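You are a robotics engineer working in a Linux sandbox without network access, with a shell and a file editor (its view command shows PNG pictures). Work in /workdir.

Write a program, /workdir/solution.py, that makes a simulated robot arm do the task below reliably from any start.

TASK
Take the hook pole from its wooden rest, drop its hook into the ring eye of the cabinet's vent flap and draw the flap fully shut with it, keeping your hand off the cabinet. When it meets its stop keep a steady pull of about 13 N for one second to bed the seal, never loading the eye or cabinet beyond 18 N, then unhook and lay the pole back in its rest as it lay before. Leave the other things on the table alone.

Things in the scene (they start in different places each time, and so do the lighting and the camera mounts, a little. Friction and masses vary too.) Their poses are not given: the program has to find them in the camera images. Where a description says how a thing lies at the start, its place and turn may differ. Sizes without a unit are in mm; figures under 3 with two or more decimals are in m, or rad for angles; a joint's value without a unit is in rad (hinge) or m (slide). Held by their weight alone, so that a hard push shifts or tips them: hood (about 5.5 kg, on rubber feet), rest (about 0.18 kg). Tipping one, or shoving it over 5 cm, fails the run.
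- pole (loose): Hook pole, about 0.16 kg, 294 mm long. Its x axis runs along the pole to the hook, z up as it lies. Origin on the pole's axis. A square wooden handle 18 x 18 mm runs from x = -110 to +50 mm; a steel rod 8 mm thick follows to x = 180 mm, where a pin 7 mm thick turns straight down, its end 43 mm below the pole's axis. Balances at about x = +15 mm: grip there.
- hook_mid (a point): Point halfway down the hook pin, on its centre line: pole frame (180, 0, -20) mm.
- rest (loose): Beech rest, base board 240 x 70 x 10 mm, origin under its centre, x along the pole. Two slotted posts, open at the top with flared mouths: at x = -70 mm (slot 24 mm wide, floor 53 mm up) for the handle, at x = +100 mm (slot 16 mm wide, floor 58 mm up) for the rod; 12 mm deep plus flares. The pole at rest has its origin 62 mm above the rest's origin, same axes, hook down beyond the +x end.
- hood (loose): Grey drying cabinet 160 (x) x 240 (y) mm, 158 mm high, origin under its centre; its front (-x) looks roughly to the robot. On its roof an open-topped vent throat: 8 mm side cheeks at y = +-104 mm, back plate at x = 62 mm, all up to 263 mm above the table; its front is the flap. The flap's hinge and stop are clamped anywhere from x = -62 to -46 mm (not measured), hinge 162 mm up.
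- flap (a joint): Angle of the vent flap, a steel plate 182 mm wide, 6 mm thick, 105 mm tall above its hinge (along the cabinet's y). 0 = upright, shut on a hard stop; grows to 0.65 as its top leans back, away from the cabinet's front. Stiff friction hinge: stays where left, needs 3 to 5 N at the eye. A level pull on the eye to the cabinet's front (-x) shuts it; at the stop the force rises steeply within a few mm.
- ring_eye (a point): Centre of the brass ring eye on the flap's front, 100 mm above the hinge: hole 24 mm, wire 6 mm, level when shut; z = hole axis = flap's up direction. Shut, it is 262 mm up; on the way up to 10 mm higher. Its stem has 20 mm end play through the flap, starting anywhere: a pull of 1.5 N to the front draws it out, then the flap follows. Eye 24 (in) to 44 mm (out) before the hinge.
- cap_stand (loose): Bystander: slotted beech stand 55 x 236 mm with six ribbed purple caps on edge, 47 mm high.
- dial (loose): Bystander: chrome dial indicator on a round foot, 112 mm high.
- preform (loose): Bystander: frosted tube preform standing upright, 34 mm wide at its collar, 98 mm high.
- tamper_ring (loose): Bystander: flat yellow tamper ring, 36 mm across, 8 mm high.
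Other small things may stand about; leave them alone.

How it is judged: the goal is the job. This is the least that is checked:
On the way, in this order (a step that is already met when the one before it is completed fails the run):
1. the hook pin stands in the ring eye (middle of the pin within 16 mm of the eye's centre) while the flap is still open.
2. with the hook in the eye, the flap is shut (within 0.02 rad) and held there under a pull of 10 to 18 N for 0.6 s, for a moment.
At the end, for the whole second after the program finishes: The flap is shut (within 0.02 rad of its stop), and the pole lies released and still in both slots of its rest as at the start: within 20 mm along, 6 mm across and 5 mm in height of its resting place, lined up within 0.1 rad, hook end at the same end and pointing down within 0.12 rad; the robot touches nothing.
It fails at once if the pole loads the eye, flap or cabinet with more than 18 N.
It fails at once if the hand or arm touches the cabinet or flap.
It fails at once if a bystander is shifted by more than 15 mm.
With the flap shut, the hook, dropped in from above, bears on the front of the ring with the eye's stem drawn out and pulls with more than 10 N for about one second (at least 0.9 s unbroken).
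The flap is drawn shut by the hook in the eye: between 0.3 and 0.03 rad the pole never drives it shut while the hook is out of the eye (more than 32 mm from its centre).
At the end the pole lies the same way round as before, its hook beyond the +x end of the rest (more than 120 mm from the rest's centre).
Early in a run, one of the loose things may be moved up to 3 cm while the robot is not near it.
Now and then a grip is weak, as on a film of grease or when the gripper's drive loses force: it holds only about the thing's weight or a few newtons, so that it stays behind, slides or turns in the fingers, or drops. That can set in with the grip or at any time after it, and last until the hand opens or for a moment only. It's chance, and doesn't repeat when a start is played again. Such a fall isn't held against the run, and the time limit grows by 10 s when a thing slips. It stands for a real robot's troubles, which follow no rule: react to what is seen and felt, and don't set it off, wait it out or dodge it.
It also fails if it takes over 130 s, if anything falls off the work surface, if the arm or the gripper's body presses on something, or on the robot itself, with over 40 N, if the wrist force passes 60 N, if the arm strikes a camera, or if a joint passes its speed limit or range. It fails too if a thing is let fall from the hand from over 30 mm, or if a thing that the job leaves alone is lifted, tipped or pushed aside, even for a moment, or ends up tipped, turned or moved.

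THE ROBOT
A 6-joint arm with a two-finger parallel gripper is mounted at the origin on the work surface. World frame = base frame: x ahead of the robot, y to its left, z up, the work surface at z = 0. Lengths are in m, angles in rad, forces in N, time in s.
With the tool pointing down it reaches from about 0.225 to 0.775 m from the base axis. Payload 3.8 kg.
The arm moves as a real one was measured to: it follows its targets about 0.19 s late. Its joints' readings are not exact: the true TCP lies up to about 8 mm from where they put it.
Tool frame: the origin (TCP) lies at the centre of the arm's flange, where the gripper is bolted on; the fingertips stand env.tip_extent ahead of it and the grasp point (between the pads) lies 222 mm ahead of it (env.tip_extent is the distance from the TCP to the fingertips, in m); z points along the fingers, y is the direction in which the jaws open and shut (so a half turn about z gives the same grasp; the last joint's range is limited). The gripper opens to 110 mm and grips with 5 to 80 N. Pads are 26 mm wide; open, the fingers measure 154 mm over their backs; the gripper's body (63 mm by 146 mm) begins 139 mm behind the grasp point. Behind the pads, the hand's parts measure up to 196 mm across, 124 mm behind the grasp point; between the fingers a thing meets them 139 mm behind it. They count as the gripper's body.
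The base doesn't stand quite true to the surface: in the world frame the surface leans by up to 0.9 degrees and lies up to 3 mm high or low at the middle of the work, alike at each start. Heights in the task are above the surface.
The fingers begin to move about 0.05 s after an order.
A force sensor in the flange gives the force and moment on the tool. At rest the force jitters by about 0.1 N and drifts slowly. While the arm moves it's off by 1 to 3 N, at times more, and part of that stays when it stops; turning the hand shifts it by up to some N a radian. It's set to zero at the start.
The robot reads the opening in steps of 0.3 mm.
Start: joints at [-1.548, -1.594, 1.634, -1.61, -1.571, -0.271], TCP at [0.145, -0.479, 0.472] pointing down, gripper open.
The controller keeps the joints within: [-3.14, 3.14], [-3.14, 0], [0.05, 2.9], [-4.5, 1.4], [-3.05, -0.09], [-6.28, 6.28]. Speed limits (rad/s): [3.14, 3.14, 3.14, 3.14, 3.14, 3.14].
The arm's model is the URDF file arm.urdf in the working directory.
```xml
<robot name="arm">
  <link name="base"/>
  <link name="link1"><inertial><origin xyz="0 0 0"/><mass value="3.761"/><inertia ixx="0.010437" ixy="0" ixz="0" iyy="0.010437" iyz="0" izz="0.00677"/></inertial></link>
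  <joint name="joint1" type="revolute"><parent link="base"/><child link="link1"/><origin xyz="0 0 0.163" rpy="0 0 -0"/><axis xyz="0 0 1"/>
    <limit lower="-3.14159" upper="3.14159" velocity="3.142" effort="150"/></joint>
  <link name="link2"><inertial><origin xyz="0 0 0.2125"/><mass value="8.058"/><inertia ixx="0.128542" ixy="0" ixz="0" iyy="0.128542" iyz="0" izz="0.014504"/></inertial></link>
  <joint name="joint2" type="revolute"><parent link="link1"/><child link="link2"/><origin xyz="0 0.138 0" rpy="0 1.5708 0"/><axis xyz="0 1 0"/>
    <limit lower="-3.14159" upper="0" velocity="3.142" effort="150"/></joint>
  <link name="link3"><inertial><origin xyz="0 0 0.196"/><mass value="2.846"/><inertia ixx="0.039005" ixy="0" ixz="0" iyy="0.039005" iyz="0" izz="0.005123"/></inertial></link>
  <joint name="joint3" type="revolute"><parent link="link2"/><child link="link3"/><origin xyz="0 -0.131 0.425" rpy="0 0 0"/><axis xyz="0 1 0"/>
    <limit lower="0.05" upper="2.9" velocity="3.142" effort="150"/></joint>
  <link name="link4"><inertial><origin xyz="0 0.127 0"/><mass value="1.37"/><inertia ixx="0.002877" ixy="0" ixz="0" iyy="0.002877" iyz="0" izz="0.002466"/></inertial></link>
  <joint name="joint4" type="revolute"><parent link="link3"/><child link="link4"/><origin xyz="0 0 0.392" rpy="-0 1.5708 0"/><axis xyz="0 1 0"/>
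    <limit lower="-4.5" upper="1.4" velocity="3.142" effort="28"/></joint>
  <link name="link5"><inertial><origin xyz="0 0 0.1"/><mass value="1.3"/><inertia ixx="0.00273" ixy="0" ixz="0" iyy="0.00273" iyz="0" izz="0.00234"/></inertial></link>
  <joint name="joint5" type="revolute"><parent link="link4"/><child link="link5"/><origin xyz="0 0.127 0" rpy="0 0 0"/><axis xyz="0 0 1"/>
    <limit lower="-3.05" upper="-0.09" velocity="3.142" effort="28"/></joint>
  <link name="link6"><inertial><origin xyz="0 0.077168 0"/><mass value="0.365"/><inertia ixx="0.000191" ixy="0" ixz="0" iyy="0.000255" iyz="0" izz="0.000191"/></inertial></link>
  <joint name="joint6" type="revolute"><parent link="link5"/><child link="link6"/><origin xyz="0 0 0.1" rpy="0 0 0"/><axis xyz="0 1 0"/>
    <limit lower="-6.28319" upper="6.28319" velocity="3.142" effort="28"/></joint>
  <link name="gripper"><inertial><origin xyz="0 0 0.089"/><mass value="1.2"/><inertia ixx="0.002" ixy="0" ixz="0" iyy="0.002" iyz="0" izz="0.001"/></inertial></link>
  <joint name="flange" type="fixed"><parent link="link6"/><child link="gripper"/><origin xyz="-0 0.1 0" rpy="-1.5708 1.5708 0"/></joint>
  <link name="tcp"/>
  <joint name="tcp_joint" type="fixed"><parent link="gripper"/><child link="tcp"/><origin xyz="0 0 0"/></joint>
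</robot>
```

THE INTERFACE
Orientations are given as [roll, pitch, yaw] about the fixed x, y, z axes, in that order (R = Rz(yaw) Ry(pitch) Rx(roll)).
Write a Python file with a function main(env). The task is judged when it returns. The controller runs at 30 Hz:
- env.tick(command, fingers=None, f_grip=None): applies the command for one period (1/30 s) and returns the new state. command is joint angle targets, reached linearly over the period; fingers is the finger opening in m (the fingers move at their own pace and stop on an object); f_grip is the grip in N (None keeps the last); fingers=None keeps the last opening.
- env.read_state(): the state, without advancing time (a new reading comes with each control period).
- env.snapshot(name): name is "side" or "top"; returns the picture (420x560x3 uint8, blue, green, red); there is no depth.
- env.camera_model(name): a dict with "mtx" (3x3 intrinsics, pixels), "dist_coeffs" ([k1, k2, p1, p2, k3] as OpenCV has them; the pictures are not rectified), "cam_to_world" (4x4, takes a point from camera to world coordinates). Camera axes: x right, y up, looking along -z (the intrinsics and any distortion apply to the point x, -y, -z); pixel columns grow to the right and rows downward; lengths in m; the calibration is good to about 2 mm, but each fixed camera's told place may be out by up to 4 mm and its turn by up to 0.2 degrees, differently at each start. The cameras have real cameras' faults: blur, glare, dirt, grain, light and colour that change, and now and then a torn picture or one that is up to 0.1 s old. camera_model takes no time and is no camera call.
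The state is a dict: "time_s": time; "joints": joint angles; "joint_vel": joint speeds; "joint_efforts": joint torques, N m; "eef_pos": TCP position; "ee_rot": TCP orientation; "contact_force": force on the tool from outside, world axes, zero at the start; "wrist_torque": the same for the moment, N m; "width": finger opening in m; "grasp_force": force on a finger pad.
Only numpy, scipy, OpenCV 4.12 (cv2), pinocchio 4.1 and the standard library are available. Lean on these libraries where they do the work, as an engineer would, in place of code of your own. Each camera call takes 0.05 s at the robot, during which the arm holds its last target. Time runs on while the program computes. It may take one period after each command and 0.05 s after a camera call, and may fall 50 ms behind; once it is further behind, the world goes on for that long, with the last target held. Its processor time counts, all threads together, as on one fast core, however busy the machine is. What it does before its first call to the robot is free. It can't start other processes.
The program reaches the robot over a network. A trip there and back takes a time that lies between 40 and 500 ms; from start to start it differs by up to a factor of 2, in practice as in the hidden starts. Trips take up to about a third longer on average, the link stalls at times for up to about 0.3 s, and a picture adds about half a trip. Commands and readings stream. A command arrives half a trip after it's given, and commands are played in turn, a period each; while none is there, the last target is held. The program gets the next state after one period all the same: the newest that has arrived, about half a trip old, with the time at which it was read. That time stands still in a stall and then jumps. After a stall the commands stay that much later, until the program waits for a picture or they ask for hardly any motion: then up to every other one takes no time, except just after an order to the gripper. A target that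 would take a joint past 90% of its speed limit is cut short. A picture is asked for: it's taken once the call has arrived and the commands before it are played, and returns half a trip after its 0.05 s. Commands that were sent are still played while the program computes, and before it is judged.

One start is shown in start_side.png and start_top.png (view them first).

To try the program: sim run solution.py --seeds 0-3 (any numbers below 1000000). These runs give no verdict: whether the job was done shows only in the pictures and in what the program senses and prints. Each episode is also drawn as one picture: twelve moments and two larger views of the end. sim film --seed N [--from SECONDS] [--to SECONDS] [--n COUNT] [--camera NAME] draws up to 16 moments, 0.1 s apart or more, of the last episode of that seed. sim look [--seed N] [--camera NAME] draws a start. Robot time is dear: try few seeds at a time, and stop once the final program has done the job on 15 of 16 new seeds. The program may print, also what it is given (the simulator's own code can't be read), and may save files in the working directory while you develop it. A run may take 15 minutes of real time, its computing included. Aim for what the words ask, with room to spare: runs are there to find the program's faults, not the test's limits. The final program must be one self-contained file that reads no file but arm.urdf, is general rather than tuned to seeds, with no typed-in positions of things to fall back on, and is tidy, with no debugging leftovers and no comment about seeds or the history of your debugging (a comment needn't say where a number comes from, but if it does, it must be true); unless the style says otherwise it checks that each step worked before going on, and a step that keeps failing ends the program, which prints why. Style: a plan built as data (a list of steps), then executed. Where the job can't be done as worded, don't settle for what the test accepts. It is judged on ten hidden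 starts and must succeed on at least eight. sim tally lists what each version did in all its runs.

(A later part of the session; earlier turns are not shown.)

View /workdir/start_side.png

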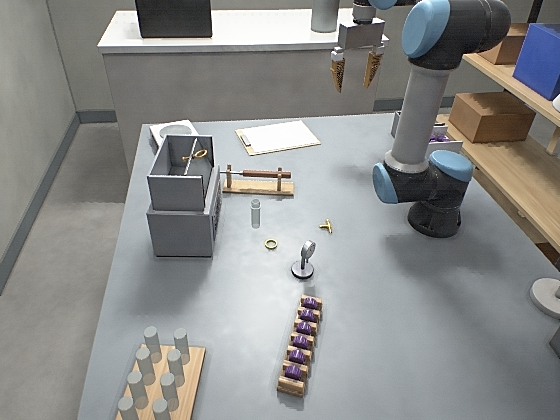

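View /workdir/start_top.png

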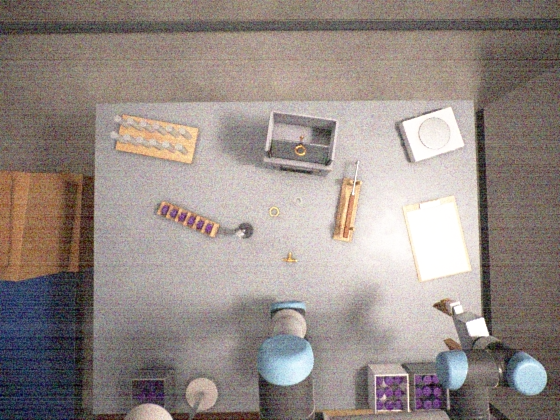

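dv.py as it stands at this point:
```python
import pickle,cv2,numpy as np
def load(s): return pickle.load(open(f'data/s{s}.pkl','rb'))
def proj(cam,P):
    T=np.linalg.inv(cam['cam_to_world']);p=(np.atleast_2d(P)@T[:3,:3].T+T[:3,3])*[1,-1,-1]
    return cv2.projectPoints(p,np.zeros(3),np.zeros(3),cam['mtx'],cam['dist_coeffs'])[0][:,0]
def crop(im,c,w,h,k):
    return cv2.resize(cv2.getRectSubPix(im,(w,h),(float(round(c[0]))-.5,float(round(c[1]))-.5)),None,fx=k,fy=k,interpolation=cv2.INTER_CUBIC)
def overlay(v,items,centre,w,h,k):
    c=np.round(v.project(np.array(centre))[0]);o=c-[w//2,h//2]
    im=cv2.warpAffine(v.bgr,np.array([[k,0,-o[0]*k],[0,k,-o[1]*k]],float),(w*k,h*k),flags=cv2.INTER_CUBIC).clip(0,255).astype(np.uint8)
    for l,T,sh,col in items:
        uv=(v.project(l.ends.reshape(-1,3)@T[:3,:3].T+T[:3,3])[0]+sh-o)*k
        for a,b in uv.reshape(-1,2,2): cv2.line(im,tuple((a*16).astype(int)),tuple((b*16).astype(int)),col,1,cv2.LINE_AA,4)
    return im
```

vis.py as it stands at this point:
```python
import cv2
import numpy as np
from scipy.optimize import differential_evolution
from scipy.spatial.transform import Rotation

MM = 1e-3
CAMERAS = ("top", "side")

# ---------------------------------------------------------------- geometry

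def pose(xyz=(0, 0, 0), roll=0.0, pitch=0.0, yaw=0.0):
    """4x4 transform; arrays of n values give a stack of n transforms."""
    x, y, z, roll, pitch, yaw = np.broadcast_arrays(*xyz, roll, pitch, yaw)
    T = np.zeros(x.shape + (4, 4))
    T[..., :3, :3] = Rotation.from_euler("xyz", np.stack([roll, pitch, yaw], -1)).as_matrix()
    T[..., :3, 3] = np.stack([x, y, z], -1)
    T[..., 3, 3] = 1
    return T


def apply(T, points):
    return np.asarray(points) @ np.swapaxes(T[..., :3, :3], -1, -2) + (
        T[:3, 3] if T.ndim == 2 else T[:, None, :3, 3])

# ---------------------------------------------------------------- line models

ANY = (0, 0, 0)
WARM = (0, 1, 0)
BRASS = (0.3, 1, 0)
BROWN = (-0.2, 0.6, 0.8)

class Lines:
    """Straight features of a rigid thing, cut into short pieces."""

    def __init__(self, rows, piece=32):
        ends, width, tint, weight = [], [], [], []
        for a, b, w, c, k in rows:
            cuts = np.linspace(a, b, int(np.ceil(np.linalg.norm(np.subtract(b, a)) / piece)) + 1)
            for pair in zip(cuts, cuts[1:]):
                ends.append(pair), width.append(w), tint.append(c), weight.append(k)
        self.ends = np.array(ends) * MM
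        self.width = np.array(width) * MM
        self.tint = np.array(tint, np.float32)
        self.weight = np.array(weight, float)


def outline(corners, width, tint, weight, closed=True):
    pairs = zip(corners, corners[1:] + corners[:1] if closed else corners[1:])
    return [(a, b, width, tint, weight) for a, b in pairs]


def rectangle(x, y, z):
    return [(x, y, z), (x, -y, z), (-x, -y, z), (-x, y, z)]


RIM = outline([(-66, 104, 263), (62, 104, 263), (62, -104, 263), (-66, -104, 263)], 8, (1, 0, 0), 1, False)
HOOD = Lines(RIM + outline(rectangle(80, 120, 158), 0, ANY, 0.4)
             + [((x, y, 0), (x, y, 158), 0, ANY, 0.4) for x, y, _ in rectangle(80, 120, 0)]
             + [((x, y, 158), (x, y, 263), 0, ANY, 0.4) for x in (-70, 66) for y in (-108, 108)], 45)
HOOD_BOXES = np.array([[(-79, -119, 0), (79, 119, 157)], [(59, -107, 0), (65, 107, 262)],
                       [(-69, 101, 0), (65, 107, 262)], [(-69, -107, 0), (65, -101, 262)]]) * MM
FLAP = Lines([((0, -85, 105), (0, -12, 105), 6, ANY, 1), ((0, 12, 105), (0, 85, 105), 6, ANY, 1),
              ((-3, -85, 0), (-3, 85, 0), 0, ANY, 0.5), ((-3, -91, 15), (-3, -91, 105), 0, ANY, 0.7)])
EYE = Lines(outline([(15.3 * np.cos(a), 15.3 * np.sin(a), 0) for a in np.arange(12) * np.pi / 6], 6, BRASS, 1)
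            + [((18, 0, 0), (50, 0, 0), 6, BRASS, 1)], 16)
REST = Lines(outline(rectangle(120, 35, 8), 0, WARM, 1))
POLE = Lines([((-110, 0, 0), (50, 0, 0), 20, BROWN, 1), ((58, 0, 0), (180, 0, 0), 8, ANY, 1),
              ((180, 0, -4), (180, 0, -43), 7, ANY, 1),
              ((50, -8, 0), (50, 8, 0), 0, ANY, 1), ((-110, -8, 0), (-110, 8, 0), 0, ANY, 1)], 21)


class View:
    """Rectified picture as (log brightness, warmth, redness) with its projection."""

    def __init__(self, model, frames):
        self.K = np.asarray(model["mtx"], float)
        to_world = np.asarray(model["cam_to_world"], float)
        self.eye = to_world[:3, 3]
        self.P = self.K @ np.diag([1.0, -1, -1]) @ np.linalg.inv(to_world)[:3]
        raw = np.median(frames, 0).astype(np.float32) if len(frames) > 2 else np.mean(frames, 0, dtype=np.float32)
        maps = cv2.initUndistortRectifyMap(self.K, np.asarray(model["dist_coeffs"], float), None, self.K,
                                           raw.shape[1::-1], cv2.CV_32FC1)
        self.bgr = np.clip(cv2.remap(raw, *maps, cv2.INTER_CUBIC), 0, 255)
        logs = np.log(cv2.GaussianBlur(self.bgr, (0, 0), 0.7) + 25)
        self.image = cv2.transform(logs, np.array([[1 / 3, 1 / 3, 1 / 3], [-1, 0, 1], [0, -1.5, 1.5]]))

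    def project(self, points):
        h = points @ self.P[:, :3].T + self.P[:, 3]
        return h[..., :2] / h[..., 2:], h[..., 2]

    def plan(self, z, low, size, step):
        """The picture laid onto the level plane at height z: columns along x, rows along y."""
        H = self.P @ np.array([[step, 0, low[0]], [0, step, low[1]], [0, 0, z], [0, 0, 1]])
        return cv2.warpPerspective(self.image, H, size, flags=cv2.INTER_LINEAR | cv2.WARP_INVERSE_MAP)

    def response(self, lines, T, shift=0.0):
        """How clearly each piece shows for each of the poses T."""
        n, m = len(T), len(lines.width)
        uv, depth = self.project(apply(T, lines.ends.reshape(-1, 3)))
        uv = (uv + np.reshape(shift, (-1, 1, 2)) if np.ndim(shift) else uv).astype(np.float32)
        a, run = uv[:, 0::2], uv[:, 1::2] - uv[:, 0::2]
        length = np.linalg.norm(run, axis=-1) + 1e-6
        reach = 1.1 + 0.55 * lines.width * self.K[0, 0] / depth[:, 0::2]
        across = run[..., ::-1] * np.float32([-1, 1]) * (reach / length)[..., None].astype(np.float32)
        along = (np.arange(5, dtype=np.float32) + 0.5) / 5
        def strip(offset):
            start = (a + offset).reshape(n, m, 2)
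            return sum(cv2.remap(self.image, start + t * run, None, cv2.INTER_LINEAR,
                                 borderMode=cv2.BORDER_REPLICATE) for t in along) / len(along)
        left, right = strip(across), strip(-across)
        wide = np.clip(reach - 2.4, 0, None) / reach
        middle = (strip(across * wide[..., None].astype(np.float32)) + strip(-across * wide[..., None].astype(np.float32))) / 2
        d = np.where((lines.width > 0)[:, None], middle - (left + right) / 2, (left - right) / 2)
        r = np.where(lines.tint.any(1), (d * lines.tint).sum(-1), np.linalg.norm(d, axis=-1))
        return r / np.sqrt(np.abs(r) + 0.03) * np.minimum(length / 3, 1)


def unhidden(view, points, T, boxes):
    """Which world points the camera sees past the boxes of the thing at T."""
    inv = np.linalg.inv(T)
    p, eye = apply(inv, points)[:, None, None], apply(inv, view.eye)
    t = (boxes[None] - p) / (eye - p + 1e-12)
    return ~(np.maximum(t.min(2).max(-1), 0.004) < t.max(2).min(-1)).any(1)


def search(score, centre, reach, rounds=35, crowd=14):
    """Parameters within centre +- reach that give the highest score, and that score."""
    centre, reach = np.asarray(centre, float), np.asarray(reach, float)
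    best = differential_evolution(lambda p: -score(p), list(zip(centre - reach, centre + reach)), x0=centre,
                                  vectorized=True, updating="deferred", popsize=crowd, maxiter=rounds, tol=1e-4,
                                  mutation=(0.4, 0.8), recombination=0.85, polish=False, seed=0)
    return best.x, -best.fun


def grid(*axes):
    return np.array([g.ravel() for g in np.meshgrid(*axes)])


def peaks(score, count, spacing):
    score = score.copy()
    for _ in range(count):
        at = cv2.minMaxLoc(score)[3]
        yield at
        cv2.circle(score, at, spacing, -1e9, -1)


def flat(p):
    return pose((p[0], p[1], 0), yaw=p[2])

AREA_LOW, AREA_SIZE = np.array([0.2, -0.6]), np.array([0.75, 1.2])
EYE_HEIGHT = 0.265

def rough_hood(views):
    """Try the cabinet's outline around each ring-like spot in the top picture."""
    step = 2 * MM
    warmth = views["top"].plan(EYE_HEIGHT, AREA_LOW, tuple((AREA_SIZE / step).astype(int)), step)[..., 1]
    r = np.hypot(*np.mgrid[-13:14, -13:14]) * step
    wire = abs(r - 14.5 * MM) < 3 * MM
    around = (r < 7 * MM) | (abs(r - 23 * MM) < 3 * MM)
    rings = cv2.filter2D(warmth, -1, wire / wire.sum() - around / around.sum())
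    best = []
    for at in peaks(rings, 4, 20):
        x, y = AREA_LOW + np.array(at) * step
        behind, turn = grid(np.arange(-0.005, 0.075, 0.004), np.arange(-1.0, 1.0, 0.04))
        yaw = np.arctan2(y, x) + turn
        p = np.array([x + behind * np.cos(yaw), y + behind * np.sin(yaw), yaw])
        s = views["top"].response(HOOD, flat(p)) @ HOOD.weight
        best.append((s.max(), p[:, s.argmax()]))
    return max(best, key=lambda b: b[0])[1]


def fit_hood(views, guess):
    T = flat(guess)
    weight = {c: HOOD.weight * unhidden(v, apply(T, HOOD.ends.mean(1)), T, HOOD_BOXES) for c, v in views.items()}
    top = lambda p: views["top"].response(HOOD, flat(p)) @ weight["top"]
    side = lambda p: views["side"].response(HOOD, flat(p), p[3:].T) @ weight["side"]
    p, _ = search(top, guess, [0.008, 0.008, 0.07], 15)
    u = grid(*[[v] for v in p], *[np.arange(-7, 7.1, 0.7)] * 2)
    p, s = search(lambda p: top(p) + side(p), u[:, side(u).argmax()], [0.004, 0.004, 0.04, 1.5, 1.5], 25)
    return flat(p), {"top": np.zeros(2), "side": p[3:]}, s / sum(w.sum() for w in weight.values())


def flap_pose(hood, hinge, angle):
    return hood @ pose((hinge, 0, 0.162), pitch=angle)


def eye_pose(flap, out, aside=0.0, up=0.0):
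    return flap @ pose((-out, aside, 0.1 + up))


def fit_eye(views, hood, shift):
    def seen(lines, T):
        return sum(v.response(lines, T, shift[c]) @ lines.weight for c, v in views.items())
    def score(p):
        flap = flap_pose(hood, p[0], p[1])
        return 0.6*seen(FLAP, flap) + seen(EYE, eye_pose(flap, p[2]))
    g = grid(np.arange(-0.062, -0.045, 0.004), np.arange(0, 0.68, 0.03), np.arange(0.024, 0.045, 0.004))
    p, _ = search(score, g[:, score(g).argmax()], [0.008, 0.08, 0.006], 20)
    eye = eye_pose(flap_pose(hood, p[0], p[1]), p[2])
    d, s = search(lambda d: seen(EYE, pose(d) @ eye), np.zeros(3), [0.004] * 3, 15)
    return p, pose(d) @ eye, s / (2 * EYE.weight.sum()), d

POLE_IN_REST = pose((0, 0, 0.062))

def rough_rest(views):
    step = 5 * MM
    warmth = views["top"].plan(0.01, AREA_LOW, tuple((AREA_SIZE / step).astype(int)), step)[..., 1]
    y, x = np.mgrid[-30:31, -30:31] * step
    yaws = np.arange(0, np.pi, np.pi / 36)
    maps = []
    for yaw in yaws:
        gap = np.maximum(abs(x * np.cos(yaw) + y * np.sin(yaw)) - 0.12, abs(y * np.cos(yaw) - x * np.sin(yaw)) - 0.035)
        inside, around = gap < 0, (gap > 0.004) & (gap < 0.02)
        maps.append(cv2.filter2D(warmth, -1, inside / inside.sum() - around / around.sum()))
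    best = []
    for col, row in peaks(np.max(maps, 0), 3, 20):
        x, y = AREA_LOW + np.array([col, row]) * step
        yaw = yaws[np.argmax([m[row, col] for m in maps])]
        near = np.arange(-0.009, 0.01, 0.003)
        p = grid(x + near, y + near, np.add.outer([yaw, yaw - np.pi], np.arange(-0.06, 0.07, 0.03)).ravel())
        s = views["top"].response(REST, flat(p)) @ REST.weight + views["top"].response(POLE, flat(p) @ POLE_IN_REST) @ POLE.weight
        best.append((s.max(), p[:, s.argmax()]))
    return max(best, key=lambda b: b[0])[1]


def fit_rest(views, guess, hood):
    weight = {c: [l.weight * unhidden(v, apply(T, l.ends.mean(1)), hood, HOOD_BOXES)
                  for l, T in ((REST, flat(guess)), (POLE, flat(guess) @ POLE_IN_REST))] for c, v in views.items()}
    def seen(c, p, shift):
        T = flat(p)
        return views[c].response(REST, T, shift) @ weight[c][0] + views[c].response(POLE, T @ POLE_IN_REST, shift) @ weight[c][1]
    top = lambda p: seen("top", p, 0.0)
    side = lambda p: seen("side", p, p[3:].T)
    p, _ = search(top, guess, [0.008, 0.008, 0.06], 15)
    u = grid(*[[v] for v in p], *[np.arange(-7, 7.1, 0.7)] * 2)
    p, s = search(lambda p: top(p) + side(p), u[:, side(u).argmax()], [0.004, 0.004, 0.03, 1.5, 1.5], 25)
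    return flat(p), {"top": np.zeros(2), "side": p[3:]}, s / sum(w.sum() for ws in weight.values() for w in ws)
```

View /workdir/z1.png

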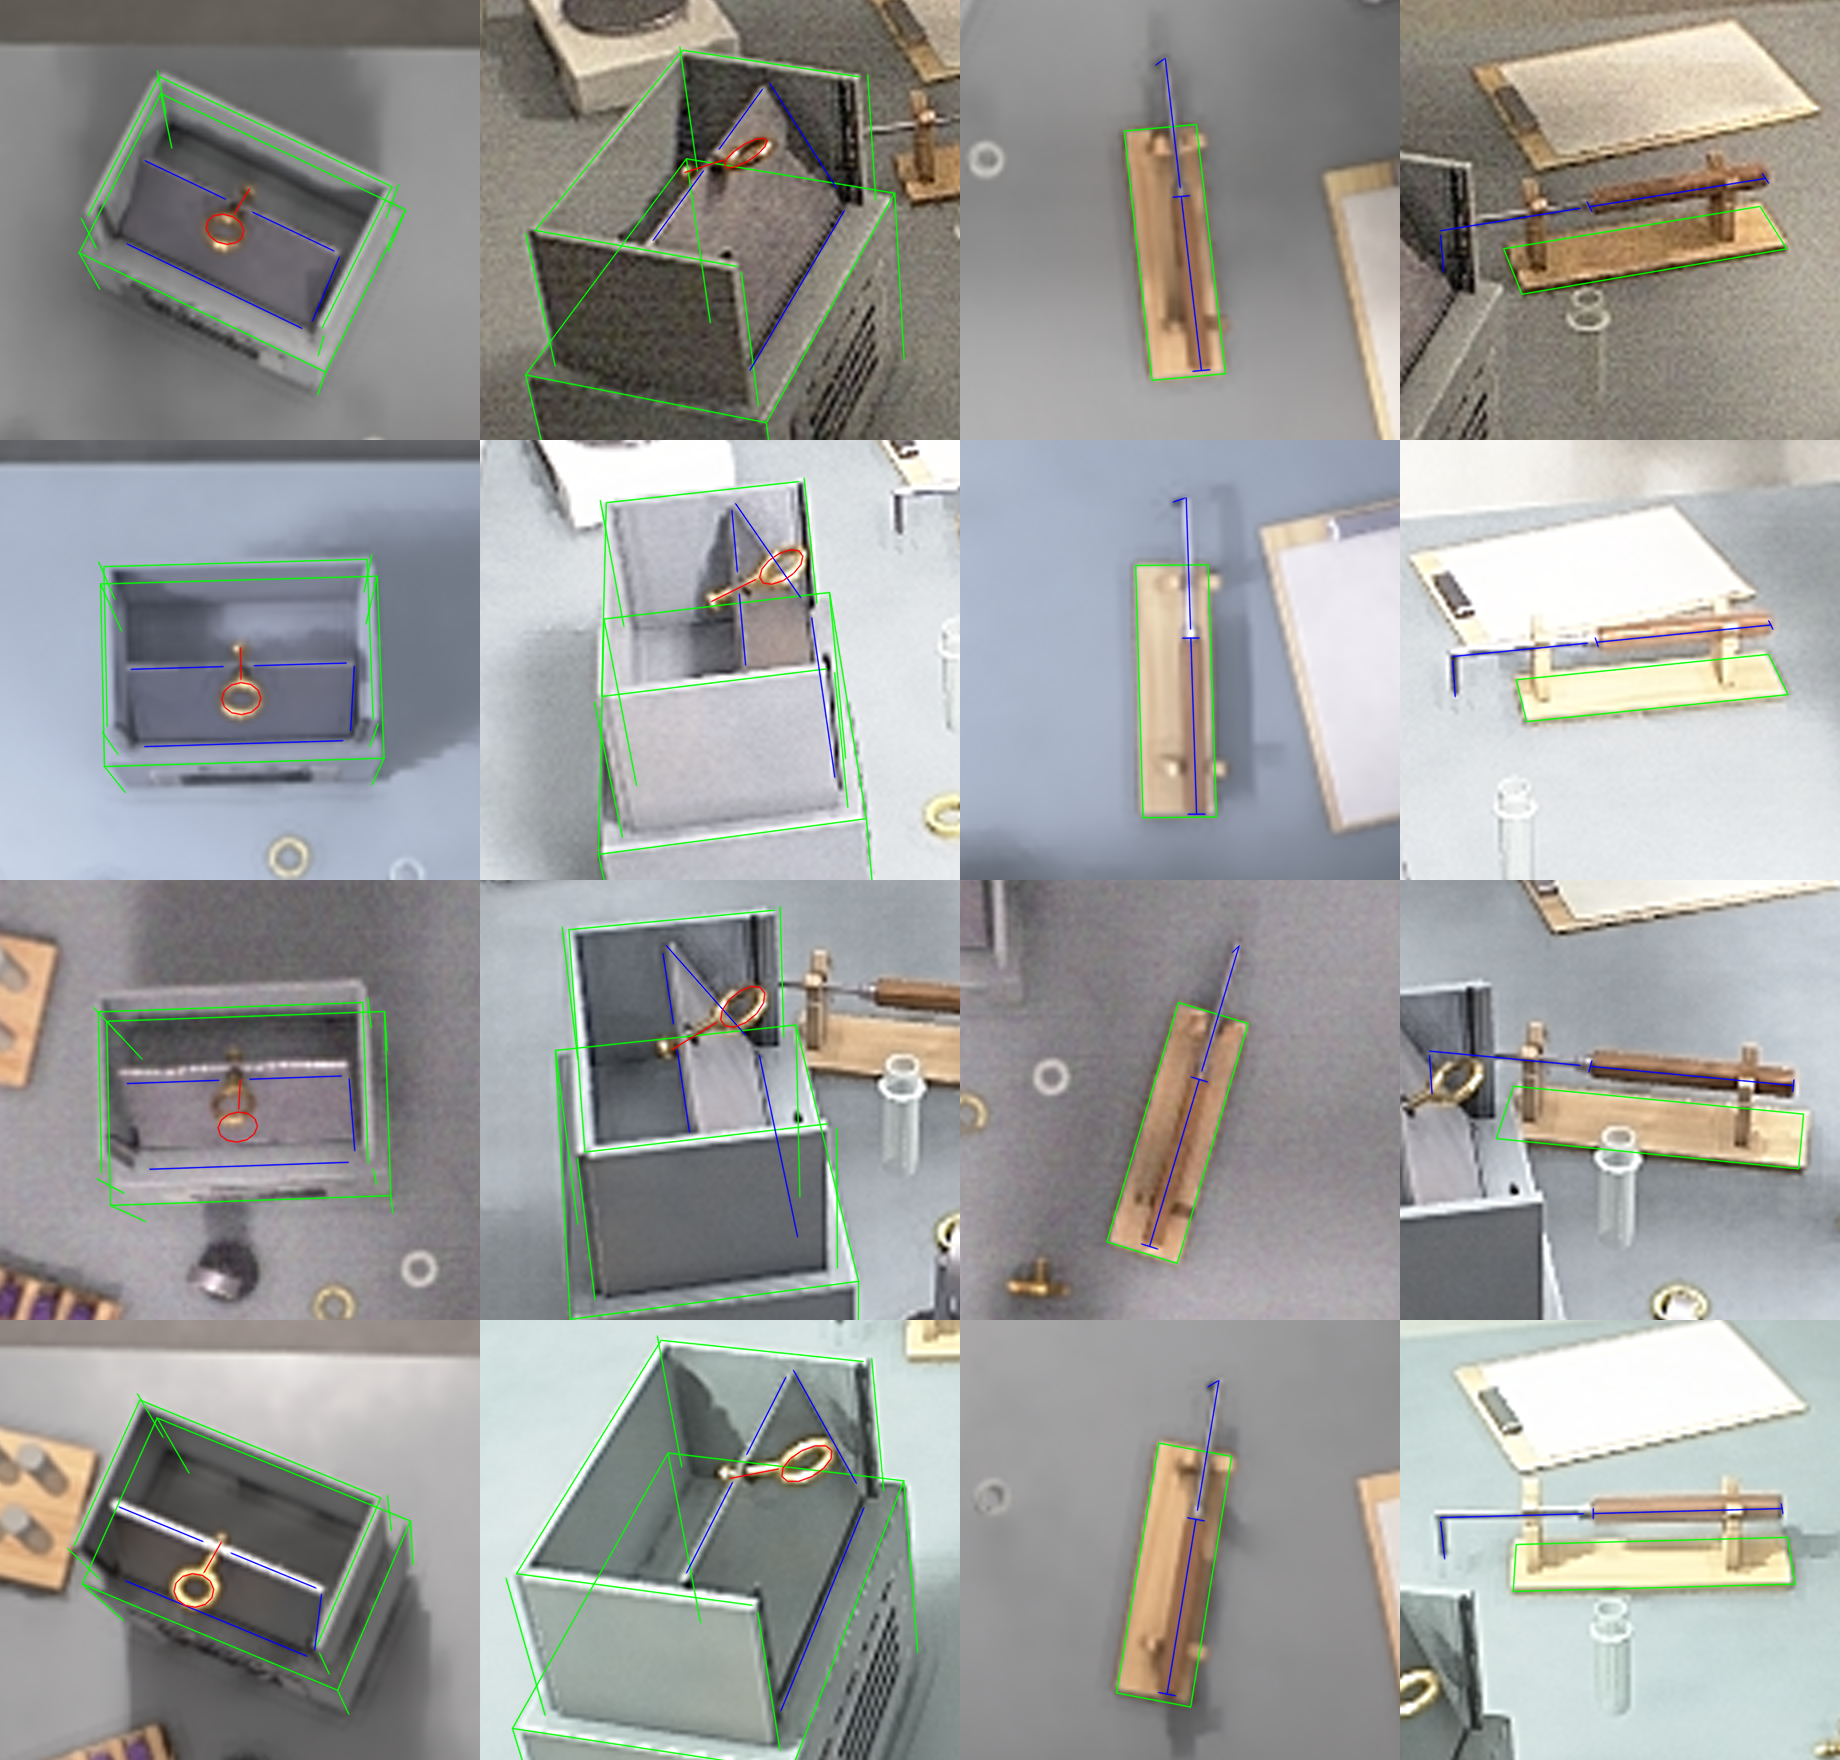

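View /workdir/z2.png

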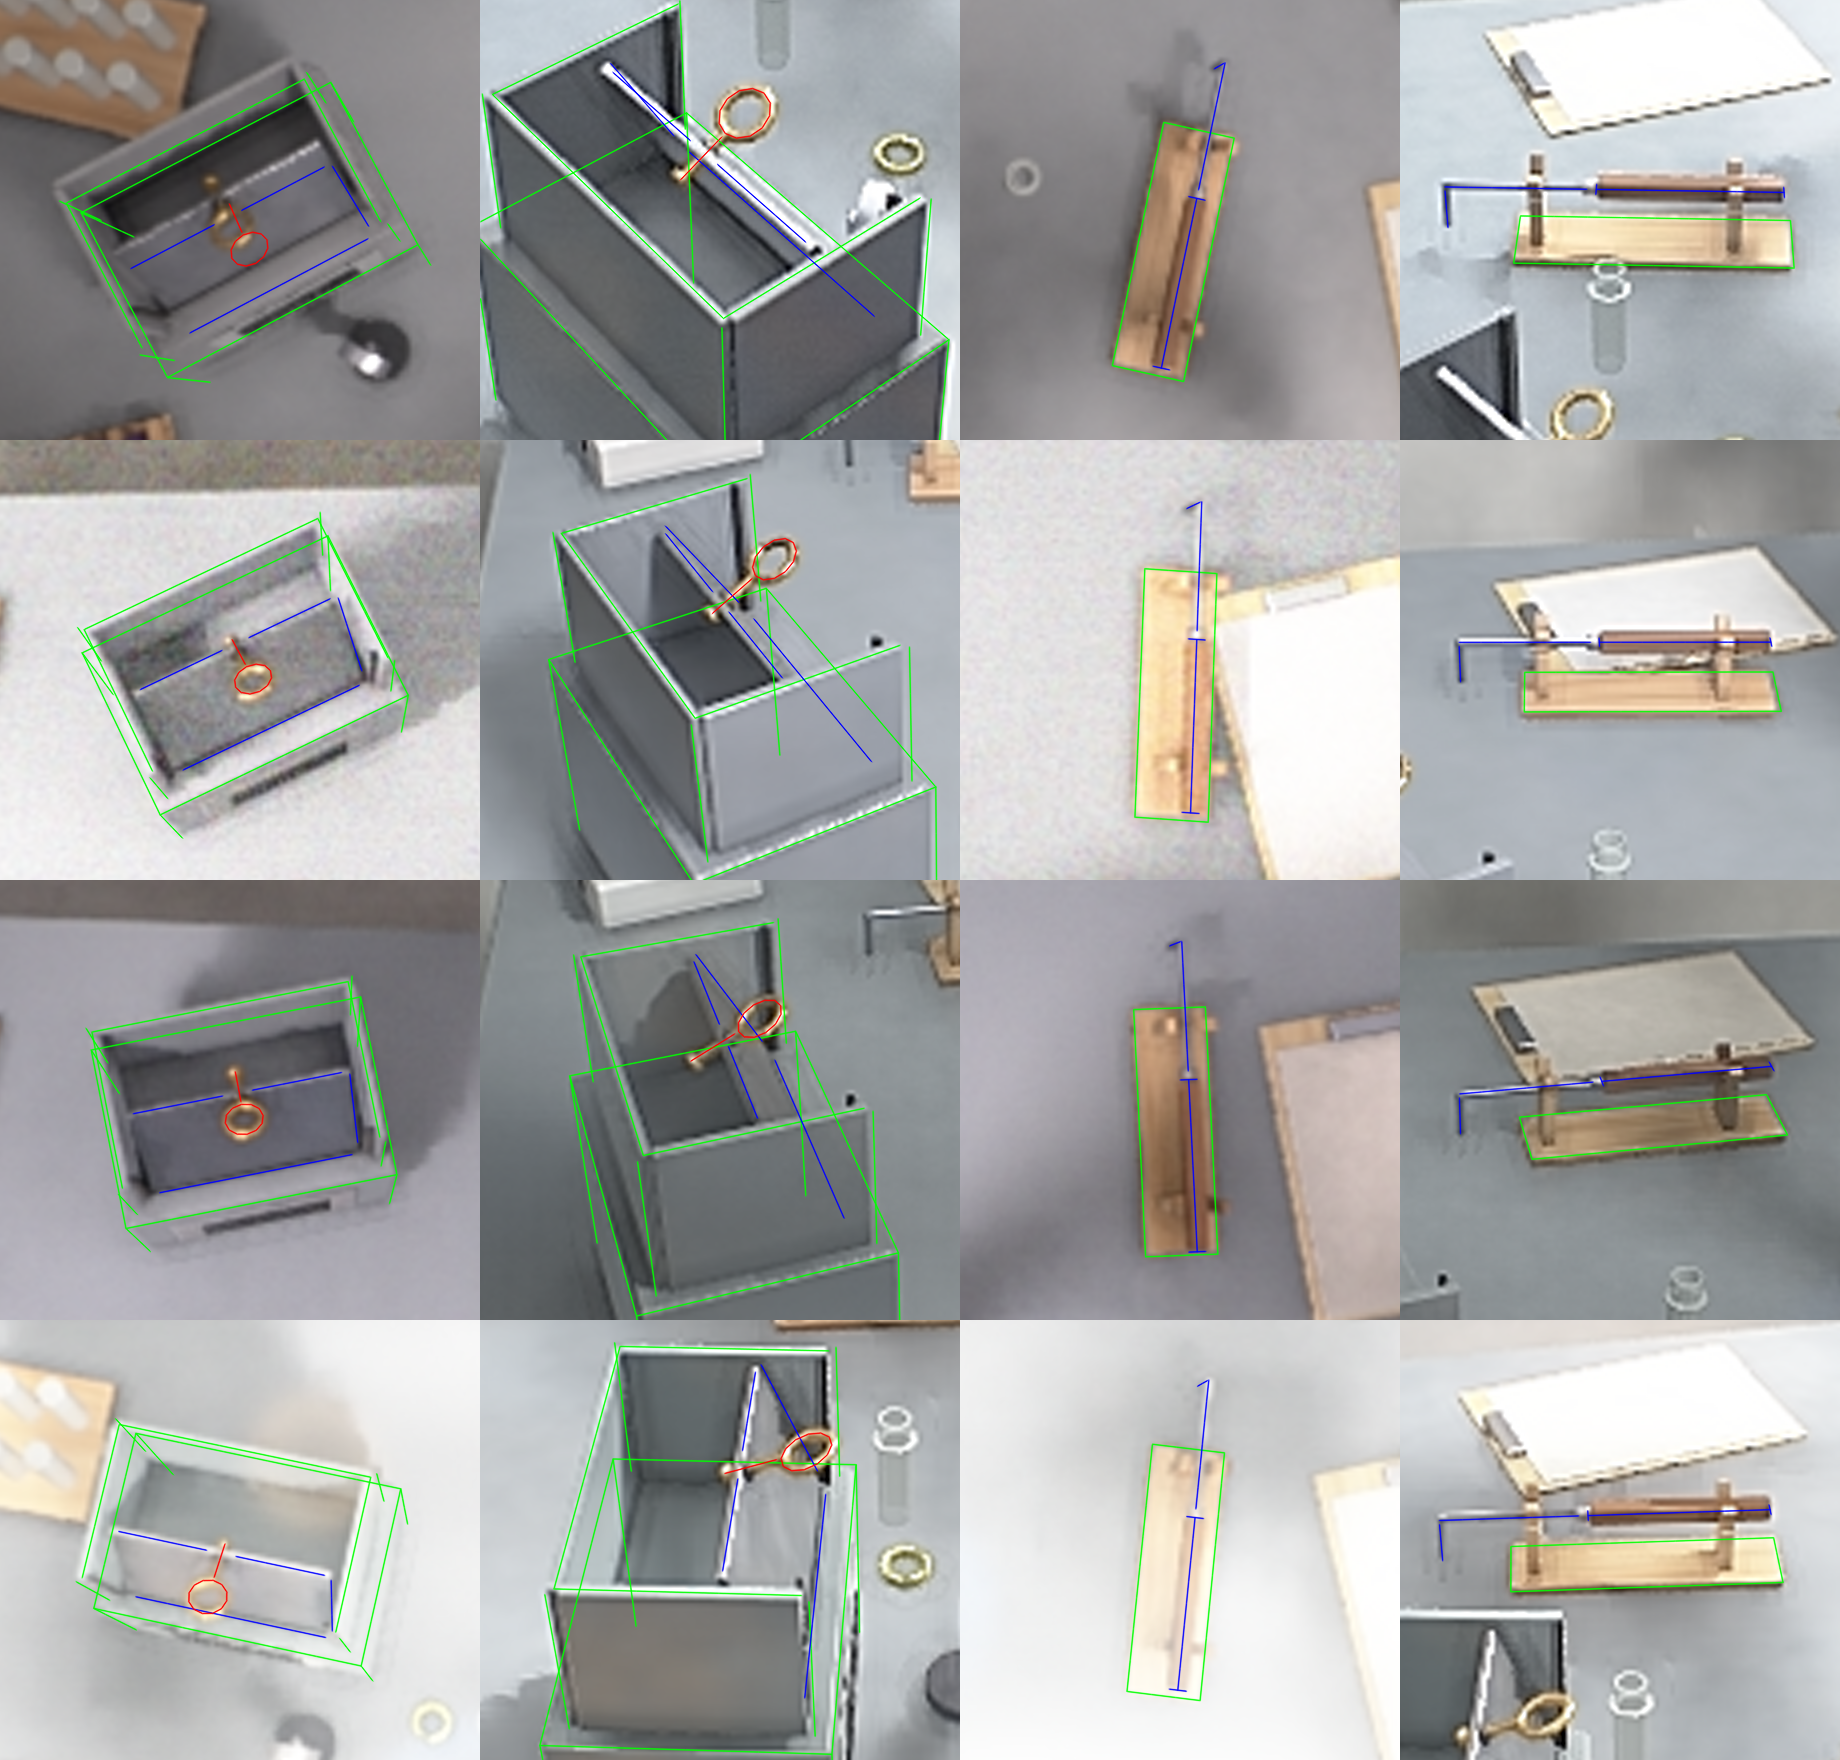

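```bash
cd /workdir; python3 - <<'E'
s=open('vis.py').read()
a=s.index('def rough_hood'); b=s.index('POLE_IN_REST =')
s=s[:a]+'''def seen(views, shift, lines, T, weight=None):
    """Summed clearness of a line model in both views; shift moves the side picture, in pixels."""
    return sum(v.response(lines, T, shift if c == "side" else 0.0) @ (lines.weight if weight is None else weight[c])
               for c, v in views.items())


def visible(views, lines, T, *screens):
    """Each piece's weight per camera, zero where one of the screens (pose, boxes) hides it."""
    middles = apply(T, lines.ends.mean(1))
    return {c: lines.weight * np.all([unhidden(v, middles, *s) for s in screens], 0) for c, v in views.items()}


def total(*weights):
    return sum(w.sum() for per_camera in weights for w in per_camera.values())


def flap_pose(hood, hinge, angle):
    return hood @ pose((hinge, 0, 0.162), pitch=angle)


def eye_pose(flap, out):
    return flap @ pose((-out, 0, 0.1))


def ring_spots(view, count):
    step = 2 * MM
    warmth = view.plan(EYE_HEIGHT, AREA_LOW, tuple((AREA_SIZE / step).astype(int)), step)[..., 1]
    y, x = np.mgrid[-13:14, -13:14] * step
    r, sector = np.hypot(x, y), (np.arctan2(y, x) // (np.pi / 3)) % 6
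    arcs = []
    for k in range(6):
        wire, outside = (abs(r - 14 * MM) < 3 * MM) & (sector == k), (abs(r - 23 * MM) < 3 * MM) & (sector == k)
        hole = r < 6 * MM
        arcs.append(cv2.filter2D(warmth, -1, wire / wire.sum() - 0.7 * outside / outside.sum() - 0.3 * hole / hole.sum()))
    weakest = np.sort(arcs, 0)[:3].mean(0)
    return [AREA_LOW + np.array(at) * step for at in peaks(weakest, count, 15)]


def rough_hood(views, shift):
    """Try the cabinet's outline around each ring-like spot in the top picture."""
    best = []
    for x, y in ring_spots(views["top"], 5):
        behind, turn = grid(np.arange(-0.005, 0.08, 0.004), np.arange(-1.1, 1.1, 0.04))
        yaw = np.arctan2(y, x) + turn
        p = np.array([x + behind * np.cos(yaw), y + behind * np.sin(yaw), yaw])
        s = seen(views, shift, HOOD, flat(p))
        best.append((s.max(), p[:, s.argmax()]))
    return max(best, key=lambda b: b[0])[1]


def fit_hood(views, guess, shift):
    weight = visible(views, HOOD, flat(guess), (flat(guess), HOOD_BOXES))
    p, _ = search(lambda p: seen(views, p[3:].T, HOOD, flat(p), weight), [*guess, *shift], [0.007, 0.007, 0.06, 2, 2], 25)
    hood = flat(p)
    flap_weight = visible(views, FLAP, flap_pose(hood, -0.054, 0.3), (hood, HOOD_BOXES))
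    def flap_score(hood, shift, f):
        flap = flap_pose(hood, f[0], f[1])
        return seen(views, shift, FLAP, flap, flap_weight) + seen(views, shift, EYE, eye_pose(flap, f[2]))
    g = grid(np.arange(-0.062, -0.045, 0.004), np.arange(0, 0.68, 0.03), np.arange(0.024, 0.045, 0.004))
    f = g[:, flap_score(hood, p[3:], g).argmax()]
    p, s = search(lambda p: seen(views, p[3:5].T, HOOD, flat(p), weight) + flap_score(flat(p), p[3:5].T, p[5:]),
                  [*p, *f], [0.003, 0.003, 0.025, 1.2, 1.2, 0.006, 0.06, 0.005], 40, 8)
    hood = flat(p)
    eye = eye_pose(flap_pose(hood, p[5], p[6]), p[7])
    d, e = search(lambda d: seen(views, p[3:5] + np.outer(d[3], [1, 0]), EYE, pose(d[:3]) @ eye), np.zeros(4), [0.005] * 3+[1.5], 20)
    return hood, p[3:5]+[d[3],0], p[5:], pose(d[:3]) @ eye, s / total(weight, flap_weight), e / (2 * EYE.weight.sum()), d

'''+s[b:]
a=s.index('def fit_rest')
s=s[:a]+'''def fit_rest(views, guess, screens=()):
    def top(p):
        return sum(views["top"].response(l, flat(p) @ T) @ w["top"] for l, T, w in parts)
    def both(p):
        return sum(seen(views, p[3:].T, l, flat(p) @ T, w) for l, T, w in parts)
    parts = [(l, T, visible(views, l, flat(guess) @ T, *screens)) for l, T in ((REST, np.eye(4)), (POLE, POLE_IN_REST))]
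    p, _ = search(top, guess, [0.008, 0.008, 0.06], 15)
    u = grid(*p, *[np.arange(-6, 6.1, 0.7)] * 2)
    p, s = search(both, u[:, both(u).argmax()], [0.004, 0.004, 0.03, 1.5, 1.5], 25)
    return flat(p), p[3:], s / total(*(w for _, _, w in parts))
'''
s=s.replace('''RIM = outline([(-66, 104, 263), (62, 104, 263), (62, -104, 263), (-66, -104, 263)], 8, (1, 0, 0), 1, False)
HOOD = Lines(RIM +''','''def rim(grow, width, tint, weight):
    x, y = 62 + grow, 104 + grow
    return outline([(-64, y, 263), (x, y, 263), (x, -y, 263), (-64, -y, 263)], width, tint, weight, False)


HOOD = Lines(rim(0, 8, (1, 0, 0), 0.6) + rim(4, 0, ANY, 0.6) + rim(-4, 0, ANY, 0.6) +''').replace('(-70, 66)','(-65, 66)').replace('(-69,','(-64,')
s=s.replace('''(uv + np.reshape(shift, (-1, 1, 2)) if np.ndim(shift) else uv)''','''(uv + np.expand_dims(shift, -2) if np.ndim(shift) else uv)''')
s=s.replace("np.all([unhidden(v, middles, *s) for s in screens], 0)","np.all([unhidden(v, middles, *s) for s in screens], 0)")
open('vis.py','w').write(s)
E
cat > t1.py <<'E'
from dv import *; from vis import *; import time,sys
np.set_printoptions(precision=3,suppress=True,linewidth=200); cv2.setNumThreads(1)
rows=[]
for s in range(14):
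    d=load(s);t=time.process_time()
    V={c:View(d['cam'][c],d['im'][c][:2]) for c in CAMERAS}
    R,sr,qr=fit_rest(V,rough_rest(V));t1=time.process_time()
    g=rough_hood(V,sr);t2=time.process_time()
    H,sh,p,E,q,qe,dd=fit_hood(V,g,sr); t3=time.process_time()
    print(s,H[:2,3],'%.2f'%np.arctan2(H[1,0],H[0,0]),sh,'%.2f'%q,p,dd*[1e3,1e3,1e3,1],'%.2f'%qe,'|',R[:2,3],'%.2f'%np.arctan2(R[1,0],R[0,0]),sr,'%.2f'%qr,np.diff([t,t1,t2,t3]))
    sh={'top':0,'side':sh}
    rows.append(np.hstack([overlay(V[c],[(FLAP,flap_pose(H,p[0],p[1]),sh[c],(255,0,0)),(EYE,E,sh[c],(0,0,255))],E[:3,3],40,40,7) for c in CAMERAS]))
rows.append(rows[-1]*0)
cv2.imwrite(f'z.png',np.vstack([np.hstack(rows[3*i:3*i+3]) for i in range(5)]))
E
export OMP_NUM_THREADS=1 OPENBLAS_NUM_THREADS=1; python3 t1.py
```

View /workdir/z.png

```text
0 [0.677 0.087] -0.43 [1.634 0.682] 0.37 [-0.049  0.451  0.038] [ 0.132  0.021  1.877 -0.2  ] 0.24 | [ 0.46 -0.29] 0.06 [1.656 1.085] 0.29 [0.202 0.35  0.338]
1 [0.629 0.243] 0.67 [-2.123 -1.647] 0.41 [-0.058  0.52   0.031] [ 0.409 -0.532  0.772 -0.357] 0.31 | [ 0.496 -0.158] 0.05 [-1.059  0.456] 0.29 [0.199 0.343 0.345]
2 [0.619 0.11 ] -0.05 [-0.644  2.089] 0.39 [-0.054  0.391  0.037] [ 0.014 -0.059  1.142 -0.088] 0.34 | [ 0.47  -0.206] -0.03 [0.486 2.638] 0.28 [0.193 0.347 0.316]
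3 [0.702 0.113] 0.47 [ 0.578 -0.276] 0.43 [-0.066  0.47   0.031] [-0.038 -0.383  0.815 -0.178] 0.34 | [ 0.491 -0.206] -0.11 [0.48  1.748] 0.31 [0.184 0.346 0.314]
4 [0.714 0.01 ] -0.45 [-2.748  1.715] 0.39 [-0.052  0.475  0.026] [ 0.456 -0.172  1.615 -1.497] 0.24 | [ 0.443 -0.3  ] 0.10 [-1.953  2.983] 0.31 [0.19  0.336 0.332]
5 [0.7   0.048] 0.01 [-1.179  0.442] 0.34 [-0.06   0.475  0.037] [-0.263 -1.176 -1.6   -0.676] 0.28 | [ 0.369 -0.354] -0.01 [-0.747  2.026] 0.28 [0.202 0.338 0.378]
6 [0.669 0.131] 0.05 [-0.68   0.392] 0.43 [-0.047  0.479  0.033] [ 0.447 -0.199  0.714  0.367] 0.29 | [ 0.475 -0.141] -0.29 [-0.195  1.783] 0.31 [0.204 0.34  0.304]
7 [0.703 0.166] -0.38 [-2.112  0.664] 0.47 [-0.06   0.367  0.041] [ 0.633  0.43  -0.068  0.095] 0.31 | [ 0.431 -0.273] -0.16 [-0.918  1.823] 0.31 [0.198 0.351 0.331]
8 [0.62  0.264] 0.53 [ 0.667 -1.611] 0.47 [-0.052  0.466  0.03 ] [ 0.036  0.395  1.626 -0.041] 0.33 | [ 0.458 -0.258] -0.20 [0.353 0.496] 0.32 [0.196 0.334 0.325]
9 [0.723 0.089] 0.43 [0.548 2.425] 0.37 [-0.05   0.514  0.039] [-0.77   0.601  2.609 -0.545] 0.27 | [ 0.442 -0.418] -0.09 [0.234 2.715] 0.29 [0.205 0.339 0.388]
10 [0.723 0.083] 0.23 [-0.008  1.697] 0.37 [-0.053  0.458  0.023] [ 0.186 -1.067  0.406 -0.041] 0.34 | [ 0.421 -0.363] 0.06 [-0.139  1.799] 0.30 [0.201 0.342 0.373]
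11 [0.642 0.184] -0.21 [-4.19  -0.364] 0.36 [-0.06   0.36   0.039] [-0.195  0.223  1.399 -0.542] 0.28 | [ 0.43 -0.31] -0.13 [-2.527  1.429] 0.25 [0.208 0.343 0.315]
12 [0.708 0.101] 0.20 [-1.883 -0.016] 0.49 [-0.055  0.459  0.025] [-0.497  0.383 -0.048 -0.532] 0.33 | [ 0.407 -0.306] -0.31 [-1.323  1.056] 0.35 [0.2   0.356 0.351]
13 [0.746 0.05 ] -0.08 [ 1.144 -0.684] 0.35 [-0.061  0.454  0.039] [-0.571 -0.814  0.218 -0.473] 0.29 | [ 0.4   -0.329] -0.17 [0.785 0.125] 0.32 [0.203 0.358 0.388]
```

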